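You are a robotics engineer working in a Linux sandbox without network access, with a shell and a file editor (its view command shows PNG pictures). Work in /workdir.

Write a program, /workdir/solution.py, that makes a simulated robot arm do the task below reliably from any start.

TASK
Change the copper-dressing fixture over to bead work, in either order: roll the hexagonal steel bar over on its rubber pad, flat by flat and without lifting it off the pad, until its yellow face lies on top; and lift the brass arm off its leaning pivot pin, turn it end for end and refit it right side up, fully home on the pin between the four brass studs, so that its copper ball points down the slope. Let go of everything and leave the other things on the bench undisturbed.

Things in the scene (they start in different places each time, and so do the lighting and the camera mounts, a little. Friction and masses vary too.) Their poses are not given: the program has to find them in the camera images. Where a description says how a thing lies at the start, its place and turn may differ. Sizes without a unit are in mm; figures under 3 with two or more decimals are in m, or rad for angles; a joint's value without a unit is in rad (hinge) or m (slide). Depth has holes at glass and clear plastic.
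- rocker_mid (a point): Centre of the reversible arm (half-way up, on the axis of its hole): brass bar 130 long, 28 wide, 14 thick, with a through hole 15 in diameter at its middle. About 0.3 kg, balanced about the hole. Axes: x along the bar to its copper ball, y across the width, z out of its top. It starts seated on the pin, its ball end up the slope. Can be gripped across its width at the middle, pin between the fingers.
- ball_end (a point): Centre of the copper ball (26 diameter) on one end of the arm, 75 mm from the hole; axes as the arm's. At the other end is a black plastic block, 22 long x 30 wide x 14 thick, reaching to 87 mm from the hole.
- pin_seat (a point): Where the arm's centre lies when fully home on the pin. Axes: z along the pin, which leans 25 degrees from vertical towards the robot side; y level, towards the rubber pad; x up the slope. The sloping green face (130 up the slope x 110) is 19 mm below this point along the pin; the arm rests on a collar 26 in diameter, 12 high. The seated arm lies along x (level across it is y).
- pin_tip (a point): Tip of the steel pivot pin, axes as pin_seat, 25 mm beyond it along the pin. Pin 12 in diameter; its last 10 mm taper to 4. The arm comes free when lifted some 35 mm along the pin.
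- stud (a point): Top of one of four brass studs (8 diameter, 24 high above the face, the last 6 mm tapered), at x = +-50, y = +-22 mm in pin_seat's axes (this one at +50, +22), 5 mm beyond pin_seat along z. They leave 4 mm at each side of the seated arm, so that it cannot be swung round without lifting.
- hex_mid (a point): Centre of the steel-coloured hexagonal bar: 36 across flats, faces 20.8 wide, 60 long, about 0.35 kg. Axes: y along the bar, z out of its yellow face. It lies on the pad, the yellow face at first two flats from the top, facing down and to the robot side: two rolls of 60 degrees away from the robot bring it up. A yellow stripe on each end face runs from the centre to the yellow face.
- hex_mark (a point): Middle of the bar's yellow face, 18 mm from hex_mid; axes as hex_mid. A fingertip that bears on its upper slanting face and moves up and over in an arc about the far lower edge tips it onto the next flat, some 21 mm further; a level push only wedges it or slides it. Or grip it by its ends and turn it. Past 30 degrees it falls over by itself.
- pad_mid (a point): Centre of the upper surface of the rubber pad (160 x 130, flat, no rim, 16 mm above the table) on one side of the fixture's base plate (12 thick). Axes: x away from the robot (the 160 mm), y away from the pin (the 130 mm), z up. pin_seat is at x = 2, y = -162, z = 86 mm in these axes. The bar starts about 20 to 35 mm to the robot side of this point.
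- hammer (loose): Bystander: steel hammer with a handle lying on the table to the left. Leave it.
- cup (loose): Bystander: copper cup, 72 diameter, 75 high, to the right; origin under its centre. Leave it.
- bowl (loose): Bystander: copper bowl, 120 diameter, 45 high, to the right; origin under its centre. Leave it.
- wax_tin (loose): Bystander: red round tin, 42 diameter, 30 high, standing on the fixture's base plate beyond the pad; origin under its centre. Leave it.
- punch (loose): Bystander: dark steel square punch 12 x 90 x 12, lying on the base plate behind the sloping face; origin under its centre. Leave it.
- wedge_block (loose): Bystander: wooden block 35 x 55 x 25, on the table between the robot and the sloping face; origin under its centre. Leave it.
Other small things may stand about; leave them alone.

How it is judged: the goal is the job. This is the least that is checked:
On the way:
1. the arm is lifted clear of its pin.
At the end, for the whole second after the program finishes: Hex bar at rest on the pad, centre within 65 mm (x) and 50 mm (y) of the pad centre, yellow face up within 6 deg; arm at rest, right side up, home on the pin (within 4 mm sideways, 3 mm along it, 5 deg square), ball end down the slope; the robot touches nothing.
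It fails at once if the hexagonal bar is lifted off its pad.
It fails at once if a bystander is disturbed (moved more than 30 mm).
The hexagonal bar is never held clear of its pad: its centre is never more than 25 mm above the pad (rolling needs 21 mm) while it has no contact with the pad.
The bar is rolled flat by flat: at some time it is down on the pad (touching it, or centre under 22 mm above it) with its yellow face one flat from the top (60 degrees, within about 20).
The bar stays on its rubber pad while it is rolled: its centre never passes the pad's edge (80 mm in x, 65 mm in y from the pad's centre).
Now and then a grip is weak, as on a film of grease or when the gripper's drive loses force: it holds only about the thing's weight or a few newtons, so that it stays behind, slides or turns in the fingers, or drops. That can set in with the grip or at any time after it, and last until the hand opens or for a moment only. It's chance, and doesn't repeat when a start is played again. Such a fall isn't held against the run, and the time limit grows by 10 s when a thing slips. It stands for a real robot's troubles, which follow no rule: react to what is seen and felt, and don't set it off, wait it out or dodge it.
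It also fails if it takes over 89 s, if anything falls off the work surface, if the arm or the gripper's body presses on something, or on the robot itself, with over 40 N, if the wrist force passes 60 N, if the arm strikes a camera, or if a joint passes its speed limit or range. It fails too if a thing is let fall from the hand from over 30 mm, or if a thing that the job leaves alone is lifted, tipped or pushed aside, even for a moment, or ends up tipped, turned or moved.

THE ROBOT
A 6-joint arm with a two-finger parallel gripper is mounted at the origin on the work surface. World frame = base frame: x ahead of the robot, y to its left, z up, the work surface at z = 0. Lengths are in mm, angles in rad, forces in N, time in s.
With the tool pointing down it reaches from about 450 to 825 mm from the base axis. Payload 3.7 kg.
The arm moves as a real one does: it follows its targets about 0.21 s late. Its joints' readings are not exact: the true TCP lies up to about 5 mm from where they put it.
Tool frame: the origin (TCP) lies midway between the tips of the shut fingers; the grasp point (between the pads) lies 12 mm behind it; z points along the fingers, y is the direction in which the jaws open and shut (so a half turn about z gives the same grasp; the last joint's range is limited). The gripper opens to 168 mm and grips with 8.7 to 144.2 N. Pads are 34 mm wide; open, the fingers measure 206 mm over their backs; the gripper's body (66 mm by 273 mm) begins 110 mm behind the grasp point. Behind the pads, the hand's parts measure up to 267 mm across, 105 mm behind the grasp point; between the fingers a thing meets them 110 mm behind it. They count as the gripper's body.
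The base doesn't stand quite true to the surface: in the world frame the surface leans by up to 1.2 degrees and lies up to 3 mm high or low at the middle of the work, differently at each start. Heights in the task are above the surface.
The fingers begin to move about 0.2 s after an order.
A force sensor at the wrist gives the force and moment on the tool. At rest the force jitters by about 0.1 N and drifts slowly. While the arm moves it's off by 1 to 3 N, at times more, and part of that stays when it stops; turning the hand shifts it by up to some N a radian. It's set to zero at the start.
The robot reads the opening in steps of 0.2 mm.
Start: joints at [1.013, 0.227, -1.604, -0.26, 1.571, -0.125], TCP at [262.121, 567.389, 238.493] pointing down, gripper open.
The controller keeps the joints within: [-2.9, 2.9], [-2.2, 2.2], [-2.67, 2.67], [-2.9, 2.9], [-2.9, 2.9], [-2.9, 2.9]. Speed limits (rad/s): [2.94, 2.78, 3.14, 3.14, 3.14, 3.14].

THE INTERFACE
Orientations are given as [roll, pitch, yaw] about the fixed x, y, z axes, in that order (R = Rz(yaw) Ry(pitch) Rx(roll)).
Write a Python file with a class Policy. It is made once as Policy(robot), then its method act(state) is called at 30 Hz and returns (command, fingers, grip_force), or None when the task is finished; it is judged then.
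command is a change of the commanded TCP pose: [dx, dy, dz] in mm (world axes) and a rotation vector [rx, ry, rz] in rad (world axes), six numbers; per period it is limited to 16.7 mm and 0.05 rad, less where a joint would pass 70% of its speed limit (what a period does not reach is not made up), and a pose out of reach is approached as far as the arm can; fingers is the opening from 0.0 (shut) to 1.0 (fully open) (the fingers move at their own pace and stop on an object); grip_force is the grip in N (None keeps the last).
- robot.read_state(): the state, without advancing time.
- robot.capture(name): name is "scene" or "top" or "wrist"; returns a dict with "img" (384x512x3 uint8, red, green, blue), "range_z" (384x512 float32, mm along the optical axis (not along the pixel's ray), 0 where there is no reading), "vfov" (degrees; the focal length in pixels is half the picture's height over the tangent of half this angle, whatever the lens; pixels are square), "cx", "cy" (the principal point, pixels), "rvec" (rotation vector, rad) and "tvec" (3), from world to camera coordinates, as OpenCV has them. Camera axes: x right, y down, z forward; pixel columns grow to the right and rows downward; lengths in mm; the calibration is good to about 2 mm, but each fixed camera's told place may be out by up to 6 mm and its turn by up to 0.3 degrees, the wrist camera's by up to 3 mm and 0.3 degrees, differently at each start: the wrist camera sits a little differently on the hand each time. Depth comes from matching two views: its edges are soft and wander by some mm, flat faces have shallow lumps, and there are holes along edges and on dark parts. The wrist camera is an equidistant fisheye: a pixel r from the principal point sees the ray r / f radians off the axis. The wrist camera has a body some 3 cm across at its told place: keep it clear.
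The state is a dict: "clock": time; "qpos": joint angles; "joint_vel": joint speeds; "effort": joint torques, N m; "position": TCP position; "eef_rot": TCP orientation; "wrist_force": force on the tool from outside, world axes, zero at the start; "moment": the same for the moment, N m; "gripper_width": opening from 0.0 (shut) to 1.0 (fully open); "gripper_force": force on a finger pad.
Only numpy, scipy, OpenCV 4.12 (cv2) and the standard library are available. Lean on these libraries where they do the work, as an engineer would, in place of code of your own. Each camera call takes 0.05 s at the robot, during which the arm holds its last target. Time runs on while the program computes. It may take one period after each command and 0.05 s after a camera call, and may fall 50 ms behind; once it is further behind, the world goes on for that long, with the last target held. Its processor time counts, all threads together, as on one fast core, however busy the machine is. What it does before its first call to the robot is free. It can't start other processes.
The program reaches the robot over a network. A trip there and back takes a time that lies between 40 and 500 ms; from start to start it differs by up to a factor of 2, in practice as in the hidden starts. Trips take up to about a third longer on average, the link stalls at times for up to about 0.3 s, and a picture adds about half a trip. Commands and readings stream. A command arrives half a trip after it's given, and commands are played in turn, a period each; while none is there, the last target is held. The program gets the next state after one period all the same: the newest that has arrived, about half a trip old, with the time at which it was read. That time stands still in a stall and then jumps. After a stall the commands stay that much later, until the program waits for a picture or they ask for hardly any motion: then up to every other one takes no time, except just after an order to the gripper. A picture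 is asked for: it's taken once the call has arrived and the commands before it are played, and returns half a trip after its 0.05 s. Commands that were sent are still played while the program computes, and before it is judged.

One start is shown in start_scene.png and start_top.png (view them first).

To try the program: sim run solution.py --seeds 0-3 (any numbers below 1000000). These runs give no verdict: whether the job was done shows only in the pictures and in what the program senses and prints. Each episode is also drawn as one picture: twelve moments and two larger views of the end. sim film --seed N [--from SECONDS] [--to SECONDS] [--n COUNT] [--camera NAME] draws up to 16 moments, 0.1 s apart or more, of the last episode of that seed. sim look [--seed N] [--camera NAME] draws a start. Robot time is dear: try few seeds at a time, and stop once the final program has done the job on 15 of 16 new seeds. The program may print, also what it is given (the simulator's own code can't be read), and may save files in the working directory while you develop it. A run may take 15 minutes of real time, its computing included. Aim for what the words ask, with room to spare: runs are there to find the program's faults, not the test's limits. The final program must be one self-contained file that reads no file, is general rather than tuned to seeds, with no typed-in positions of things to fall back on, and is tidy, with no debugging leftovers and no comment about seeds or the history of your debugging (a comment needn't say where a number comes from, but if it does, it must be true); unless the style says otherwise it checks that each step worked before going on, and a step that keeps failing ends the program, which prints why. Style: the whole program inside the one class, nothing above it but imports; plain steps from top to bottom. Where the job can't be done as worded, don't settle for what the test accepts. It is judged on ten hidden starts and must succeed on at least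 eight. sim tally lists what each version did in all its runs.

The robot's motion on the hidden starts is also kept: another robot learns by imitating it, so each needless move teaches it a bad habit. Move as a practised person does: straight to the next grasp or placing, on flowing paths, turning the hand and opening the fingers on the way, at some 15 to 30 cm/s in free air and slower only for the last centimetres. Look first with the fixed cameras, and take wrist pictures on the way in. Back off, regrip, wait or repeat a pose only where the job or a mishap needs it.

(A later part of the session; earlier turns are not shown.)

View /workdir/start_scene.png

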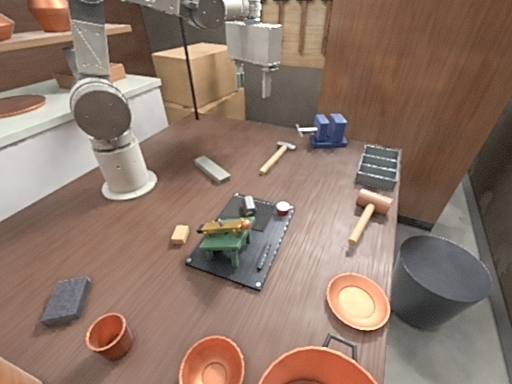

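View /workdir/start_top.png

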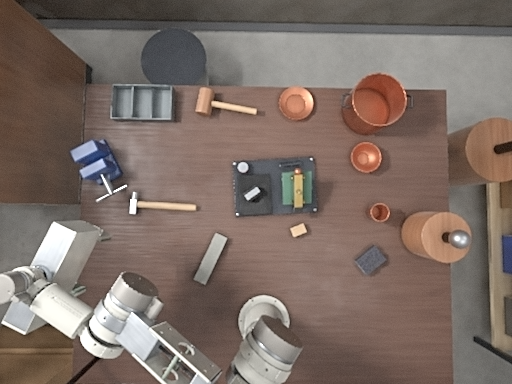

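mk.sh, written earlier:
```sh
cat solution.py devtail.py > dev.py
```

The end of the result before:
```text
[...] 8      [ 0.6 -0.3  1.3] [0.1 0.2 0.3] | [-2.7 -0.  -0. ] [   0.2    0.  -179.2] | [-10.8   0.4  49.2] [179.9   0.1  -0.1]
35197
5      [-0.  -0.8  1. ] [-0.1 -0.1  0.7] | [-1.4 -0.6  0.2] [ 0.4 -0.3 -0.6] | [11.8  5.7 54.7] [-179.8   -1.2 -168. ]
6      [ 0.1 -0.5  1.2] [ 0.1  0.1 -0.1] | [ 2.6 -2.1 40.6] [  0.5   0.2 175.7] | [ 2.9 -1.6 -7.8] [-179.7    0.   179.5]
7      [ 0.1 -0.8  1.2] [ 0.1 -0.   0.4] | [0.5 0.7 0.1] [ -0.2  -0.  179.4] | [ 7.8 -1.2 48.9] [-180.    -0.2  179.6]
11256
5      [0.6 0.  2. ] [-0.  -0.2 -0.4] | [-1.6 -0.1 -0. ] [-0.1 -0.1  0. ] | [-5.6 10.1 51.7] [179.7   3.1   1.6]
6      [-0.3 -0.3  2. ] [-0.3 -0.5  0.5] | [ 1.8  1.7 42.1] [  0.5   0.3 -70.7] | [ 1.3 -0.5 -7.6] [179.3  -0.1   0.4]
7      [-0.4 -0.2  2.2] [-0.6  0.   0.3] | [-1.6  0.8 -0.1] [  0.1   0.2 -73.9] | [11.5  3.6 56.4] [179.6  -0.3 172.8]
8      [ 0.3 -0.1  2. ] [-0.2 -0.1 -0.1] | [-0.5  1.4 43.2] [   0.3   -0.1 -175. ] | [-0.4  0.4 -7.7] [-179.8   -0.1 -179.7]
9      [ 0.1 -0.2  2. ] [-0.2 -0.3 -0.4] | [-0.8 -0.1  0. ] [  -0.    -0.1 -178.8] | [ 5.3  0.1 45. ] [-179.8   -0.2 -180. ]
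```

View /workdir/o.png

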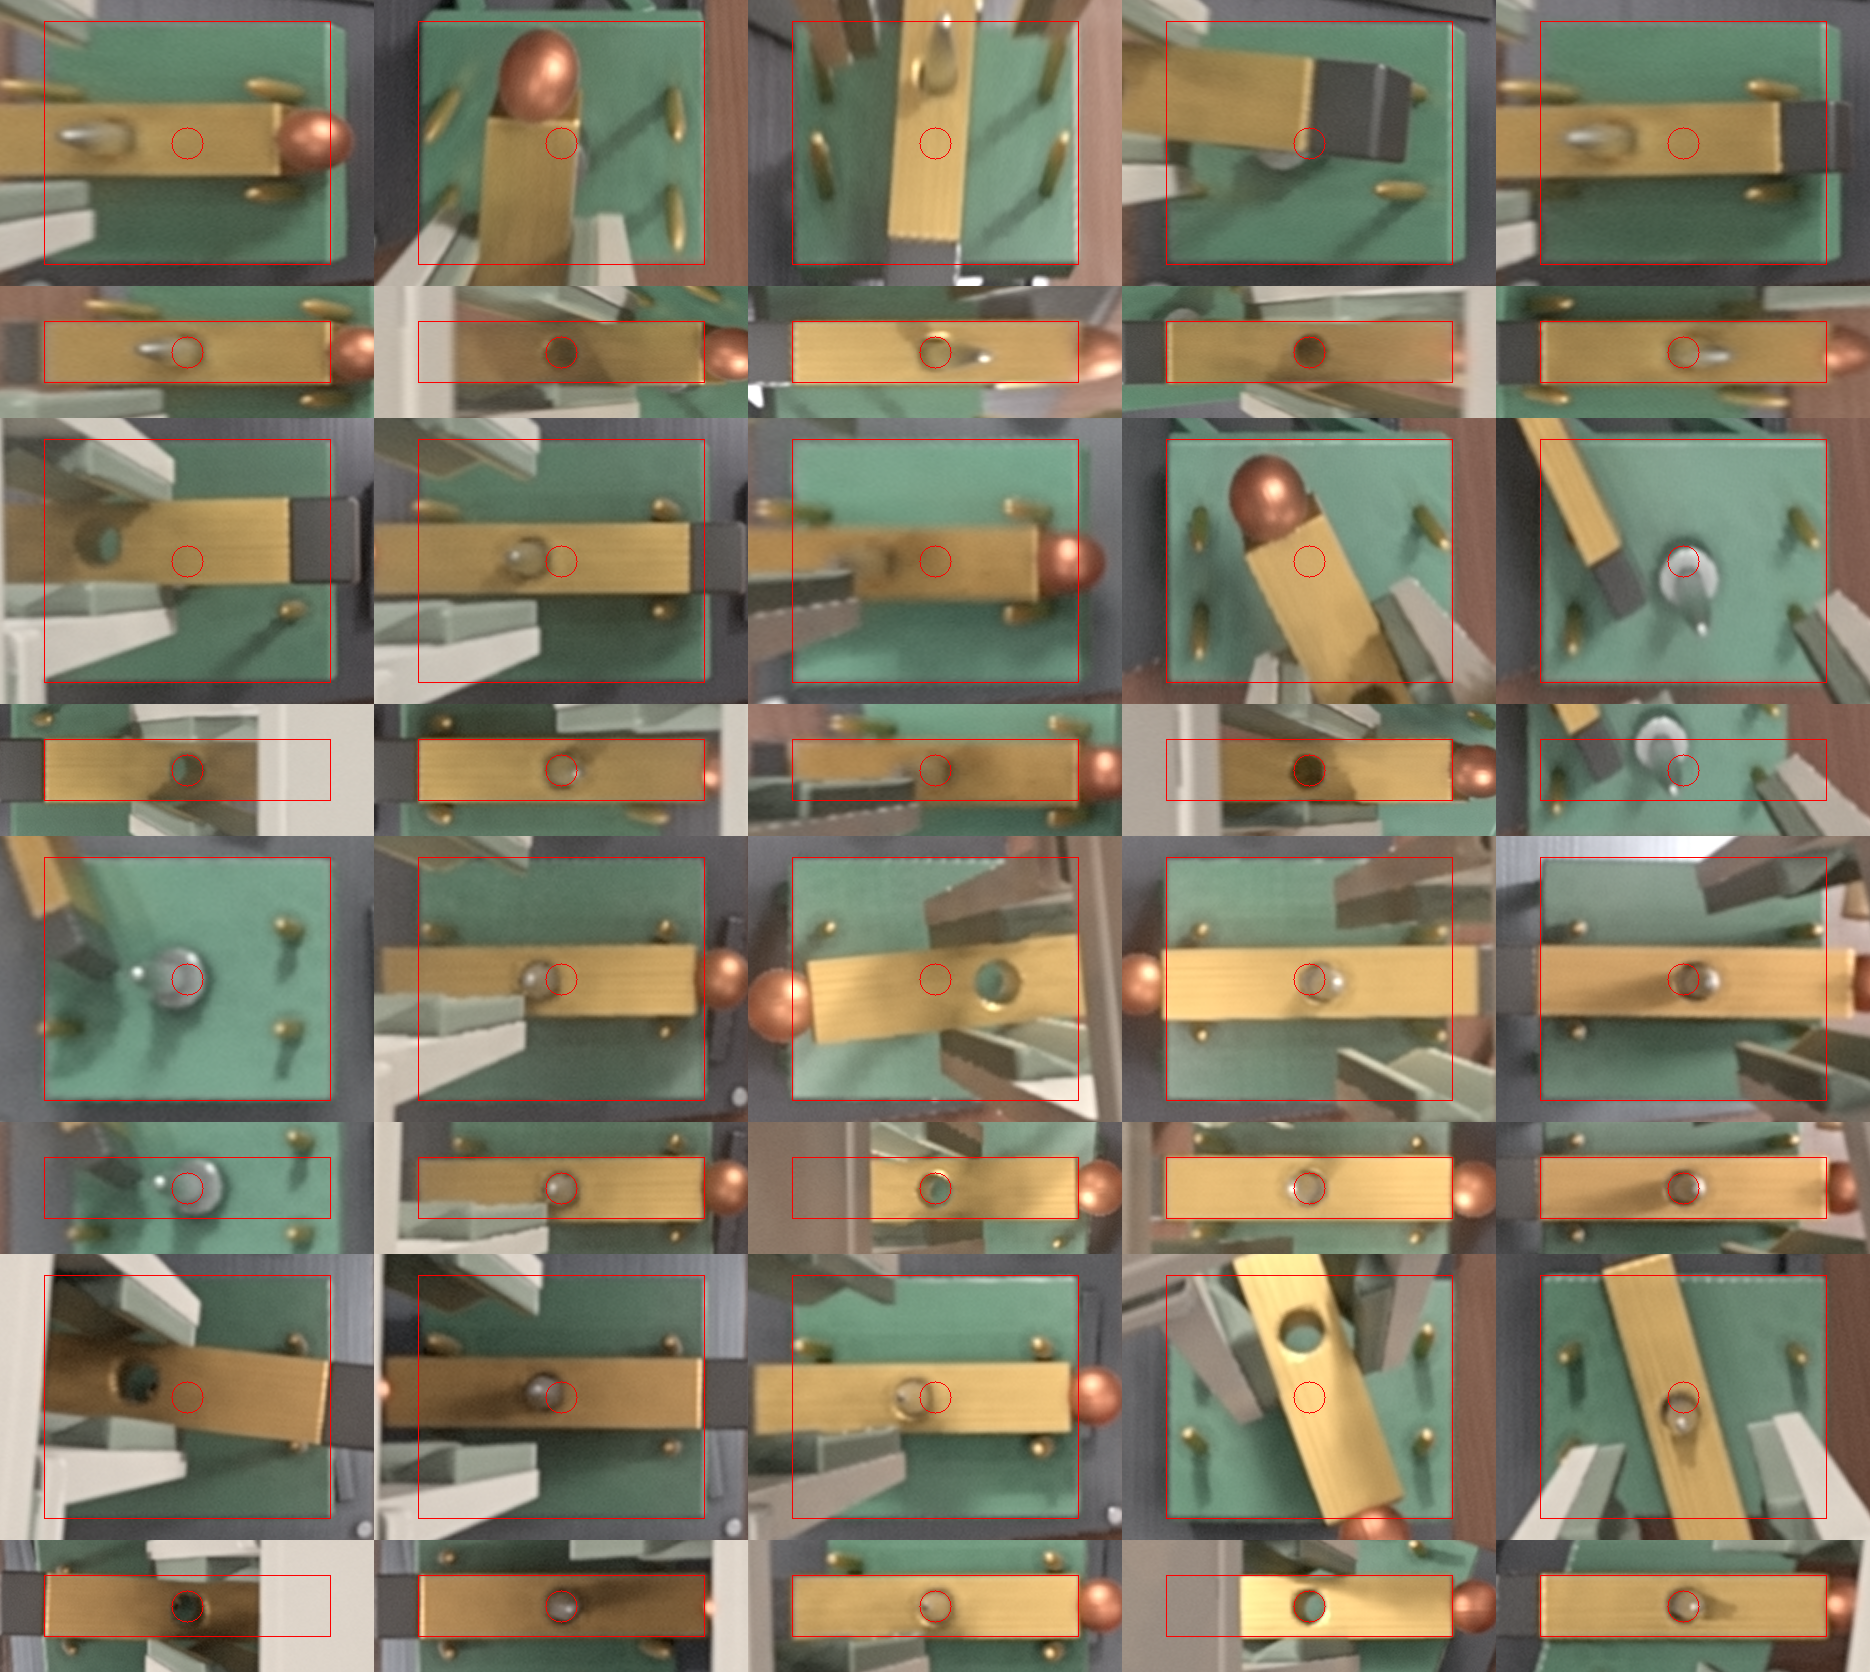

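```bash
cd /workdir; sh mk.sh; sim run dev.py --seeds 16,19,8,18 | grep -v drawn
```

```text
seed 16: ran (25.54 s, 0.43 s of it while the program computed)
  peaks (forces smoothed over 0.04 s; joint_speed as a share of its limit): {'wrist_N': 12.71, 'joint_speed': 0.5}
  printed:
    0.0 bar [ 5.2 -5.7  0. ] [0.  0.  0.9] rolls 
    2.5 bar [ 5.1 -7.3  0. ] [0.  0.  1.2] rolls 2
    5.0 bar [25.7 -6.4  0. ] [0.  0.  0.9] rolls 1
    6.9 bar [46.5 -5.5  0. ] [0.  0.  0.9] rolls 0
    6.9 plan [-3.5  0.  -6. ] [180.  30.   0.] [ 0. 90.] 42
    7.9 seat moved [ 2.6 -0.6 -0.4] [-0.1  0.  -0.1]
    7.9 arm: on seat [-1.   0.   0.1] [-0.6  0.  -0.1]  tcp in arm [18.5  9.  55.7] [-179.5   29.6    0.5]
    7.9 plan [-3.5  0.  -6. ] [180.  30.   0.] [-0. 90.] 42
    10.0 closed True 28.0 15.1 0.55
    12.0 seat moved [-1.7  2.2  0. ] [ 0.2 -0.4  0.2]
    12.0 arm: on seat [ 0.6 -1.5 37.4] [ 1.7 -0.6 84.4]  tcp in arm [-2.5 -0.5 -4.8] [179.   30.1  -0.2]
    14.2 plan [ 3.5  0.  -6. ] [180.  30. 180.] [ 92. 180.] 43
    17.1 seat moved [-0.3 -4.8  0.8] [-0.2  0.6  0.2]
    17.1 arm: on seat [-1.  -0.5  0.1] [-0.5 -0.1 88.3]  tcp in arm [-14.7  -1.5  53.5] [-178.    27.9 -169.9]
    17.1 plan [ 3.5  0.  -6. ] [180.  30. 180.] [ 91. 180.] 43
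    19.0 closed True 28.0 15.0 0.47
    20.9 seat moved [ 1.8  2.  -0.6] [-0.1 -0.3 -0.1]
    20.9 arm: on seat [-2.8  0.3 40.3] [ -0.5  -0.4 173.7]  tcp in arm [ 3.9  0.4 -4.7] [ 179.7   29.9 -179. ]
    23.9 seat moved [ 0.2  0.5 -0.2] [ 0.1  0.1 -0. ]
    23.9 arm: on seat [-0.5 -0.8  0.1] [  -0.4    0.1 -179.8]  tcp in arm [-19.   -0.9  46.9] [ 179.    29.6 -179.4]
    Done: yellow face up, arm home with its ball down the slope.
    log 31774
seed 19: ran (25.63 s, 0.5 s of it while the program computed)
  peaks (forces smoothed over 0.04 s; joint_speed as a share of its limit): {'wrist_N': 14.92, 'joint_speed': 0.53}
  printed:
    0.0 bar [ -5.6 -16.4   0. ] [  0.   0. -10.] rolls 
    2.2 bar [ -3.5 -18.1   0. ] [ 0.   0.  -6.7] rolls 2
    4.7 bar [ 16.8 -20.   -0. ] [ 0.   0.  -6.9] rolls 1
    6.6 bar [ 37.8 -22.5   0. ] [ 0.   0.  -7.5] rolls 0
    6.6 plan [-3.5  0.  -6. ] [180.  30.   0.] [  0. 120.] 42
    7.8 seat moved [ 3.2 -1.4 -0.1] [-0.3 -0.2 -0.1]
    7.8 arm: on seat [-1.2  0.4  0. ] [0.4 0.3 0.4]  tcp in arm [20.2 18.5 56. ] [178.8  29.   -1.4]
    7.8 plan [-3.5  0.  -6. ] [180.  30.   0.] [  0. 120.] 42
    9.6 closed True 28.0 14.9 0.45
    11.9 seat moved [-4.4  3.2 -0.1] [0.8 0.3 0.1]
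    11.9 arm: on seat [ 4.4 -1.5 40.4] [ -0.2   0.3 116.5]  tcp in arm [-3.2 -1.  -5.1] [-179.8   30.2    1.1]
    14.5 plan [ 3.5  0.  -6. ] [180.  30. 180.] [120. 180.] 42
    17.4 seat moved [ 4.  -4.9  0.7] [-0.8 -0.1  0.3]
    17.4 arm: on seat [-1.   0.7  0.2] [ -0.2  -0.  120.4]  tcp in arm [-15.1   1.5  53.7] [-177.7   28.9 -174.7]
    17.4 plan [ 3.1  0.  -6.6] [180.  25. 180.] [123. 180.] 43
    19.3 closed True 28.0 15.0 0.5
    20.8 seat moved [ 0.7  3.  -0.1] [0.  0.  0.2]
    20.8 arm: on seat [-2.4 -1.3 40.4] [  0.6   0.2 172.5]  tcp in arm [ 1.9  0.5 -5.5] [-179.3   24.9 -178.7]
    23.9 seat moved [-0.   0.2 -0.2] [ 0.1 -0.  -0.1]
    23.9 arm: on seat [-1.3  0.1  0.1] [  -0.     0.1 -179.4]  tcp in arm [-18.4   1.4  47.8] [-179.4   24.8 -179.2]
    Done: yellow face up, arm home with its ball down the slope.
    log 25647
seed 8: ran (26.25 s, 0.53 s of it while the program computed)
  peaks (forces smoothed over 0.04 s; joint_speed as a share of its limit): {'wrist_N': 23.53, 'joint_speed': 0.46}
  printed:
    0.0 bar [-7.8 -1.7  0. ] [ 0.   0.  -2.7] rolls 
    2.5 bar [-3.7 -1.9  0. ] [0.  0.  0.2] rolls 2
    5.1 bar [16.9 -2.   0. ] [0.  0.  0.2] rolls 1
    6.9 bar [37.7 -1.  -0. ] [ 0.  0. -1.] rolls 0
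    6.9 plan [-3.5  0.  -6. ] [180.  30.   0.] [  -0. -105.] 42
    8.1 seat moved [ 2.3 -0.8 -0.3] [-0.4 -0.1 -0. ]
    8.1 arm: on seat [-1.6 -0.1  0.1] [ 0.  -0.  -0.2]  tcp in arm [19.9 20.2 56.3] [179.5  29.2   0. ]
    8.1 plan [-3.5  0.  -6. ] [180.  30.   0.] [  -0. -105.] 42
    9.8 closed True 28.0 18.0 0.44
    11.9 seat moved [-2.8 -2.4  0.9] [0.3 0.2 0.4]
    11.9 arm: on seat None  tcp in arm False
    13.7 GUARD [  3.1 -14.2  -5.2] 28.0
    14.8 seat moved [-0.4 -0.9 -0.1] [-0.2  0.1 -0. ]
    14.8 arm: on seat None  tcp in arm False
    17.1 arm: on seat [ 1.9  3.7 -0.3] [  -1.1   -0.2 -106. ]  tcp in arm [  1.   -4.9 164.8] [-179.9   23.4  104.9]
    17.1 plan [ 3.1  0.  -6.6] [180.  25. 180.] [-106. -180.] 42
    19.7 closed True 28.0 19.0 0.54
    21.4 seat moved [ 3.1  3.6 -0.5] [-0.  -0.3 -0.4]
    21.4 arm: on seat [-0.8 -4.1 41.1] [   1.7    0.6 -175. ]  tcp in arm [ 4.7  0.2 -5.1] [-178.2   25.5 -178.3]
    24.7 seat moved [-0.2 -0.1 -0.2] [ 0.  -0.1  0.1]
    24.7 arm: on seat [-0.9 -0.2  0.1] [   0.2   -0.  -179.7]  tcp in arm [-15.5   0.8  48. ] [-178.    25.3 -178.6]
    Done: yellow face up, arm home with its ball down the slope.
    log 37264
seed 18: ran (26.15 s, 0.62 s of it while the program computed)
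  peaks (forces smoothed over 0.04 s; joint_speed as a share of its limit): {'wrist_N': 11.59, 'joint_speed': 0.44}
  printed:
    0.0 bar [ -4.  -19.5   0. ] [0.  0.  2.1] rolls 
    3.1 bar [ -4.9 -19.9   0. ] [-0.   0.  -0.2] rolls 2
    5.8 bar [ 16.1 -19.2   0. ] [-0.   0.  -0.1] rolls 1
    7.7 bar [ 37.3 -19.6   0. ] [ 0.  0. -1.] rolls 0
    7.7 plan [-3.1  0.  -6.6] [180.  25.   0.] [ 0. 75.] 42
    8.9 seat moved [ 2.1 -1.3 -0.3] [-0.2  0.1 -0.2]
    8.9 arm: on seat [-1.6  0.4  0.2] [ 0.1  0.1 -0.2]  tcp in arm [14.  13.7 56.4] [179.4  24.8   0.1]
    8.9 plan [-3.8  0.  -5.4] [180.  35.   0.] [  -0. -105.] 42
    10.8 closed True 28.0 18.6 0.52
    13.1 seat moved [-2.4 -2.7  0.4] [0.  0.2 0.3]
    13.1 arm: on seat [ 1.8  1.3 38.8] [  -0.3   -0.5 -101.4]  tcp in arm [-3.5 -0.5 -4.4] [-179.5   35.     1. ]
    15.5 plan [ 3.1  0.  -6.6] [180. -25.   0.] [-105. -180.] 42
    17.6 seat moved [0.4 4.8 0.4] [ 0.2 -0.4 -0.3]
    17.6 arm: on seat [-1.5  0.2  0. ] [   0.1    0.1 -104.2]  tcp in arm [-28.3  -0.1  44.1] [178.  -22.6   0.7]
    17.6 plan [ 3.1  0.  -6.6] [180. -25.   0.] [-104. -180.] 42
    19.5 closed True 28.0 16.3 0.48
    21.3 seat moved [ 0.9 -1.6  0.1] [-0.3 -0.  -0.3]
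    21.3 arm: on seat [-2.7 -0.5 40.5] [  -0.8    0.1 -175.6]  tcp in arm [ 1.5 -0.7 -5.9] [-179.5  -25.     0.8]
    24.4 seat moved [ 0.5  0.5 -0.2] [0.1 0.3 0.3]
    24.4 arm: on seat [-2.1 -0.3  0. ] [   0.4    0.1 -179.2]  tcp in arm [-31.2  -0.4  41.9] [-179.8  -24.5   -0.1]
    Done: yellow face up, arm home with its ball down the slope.
    log 37945
4 run
```

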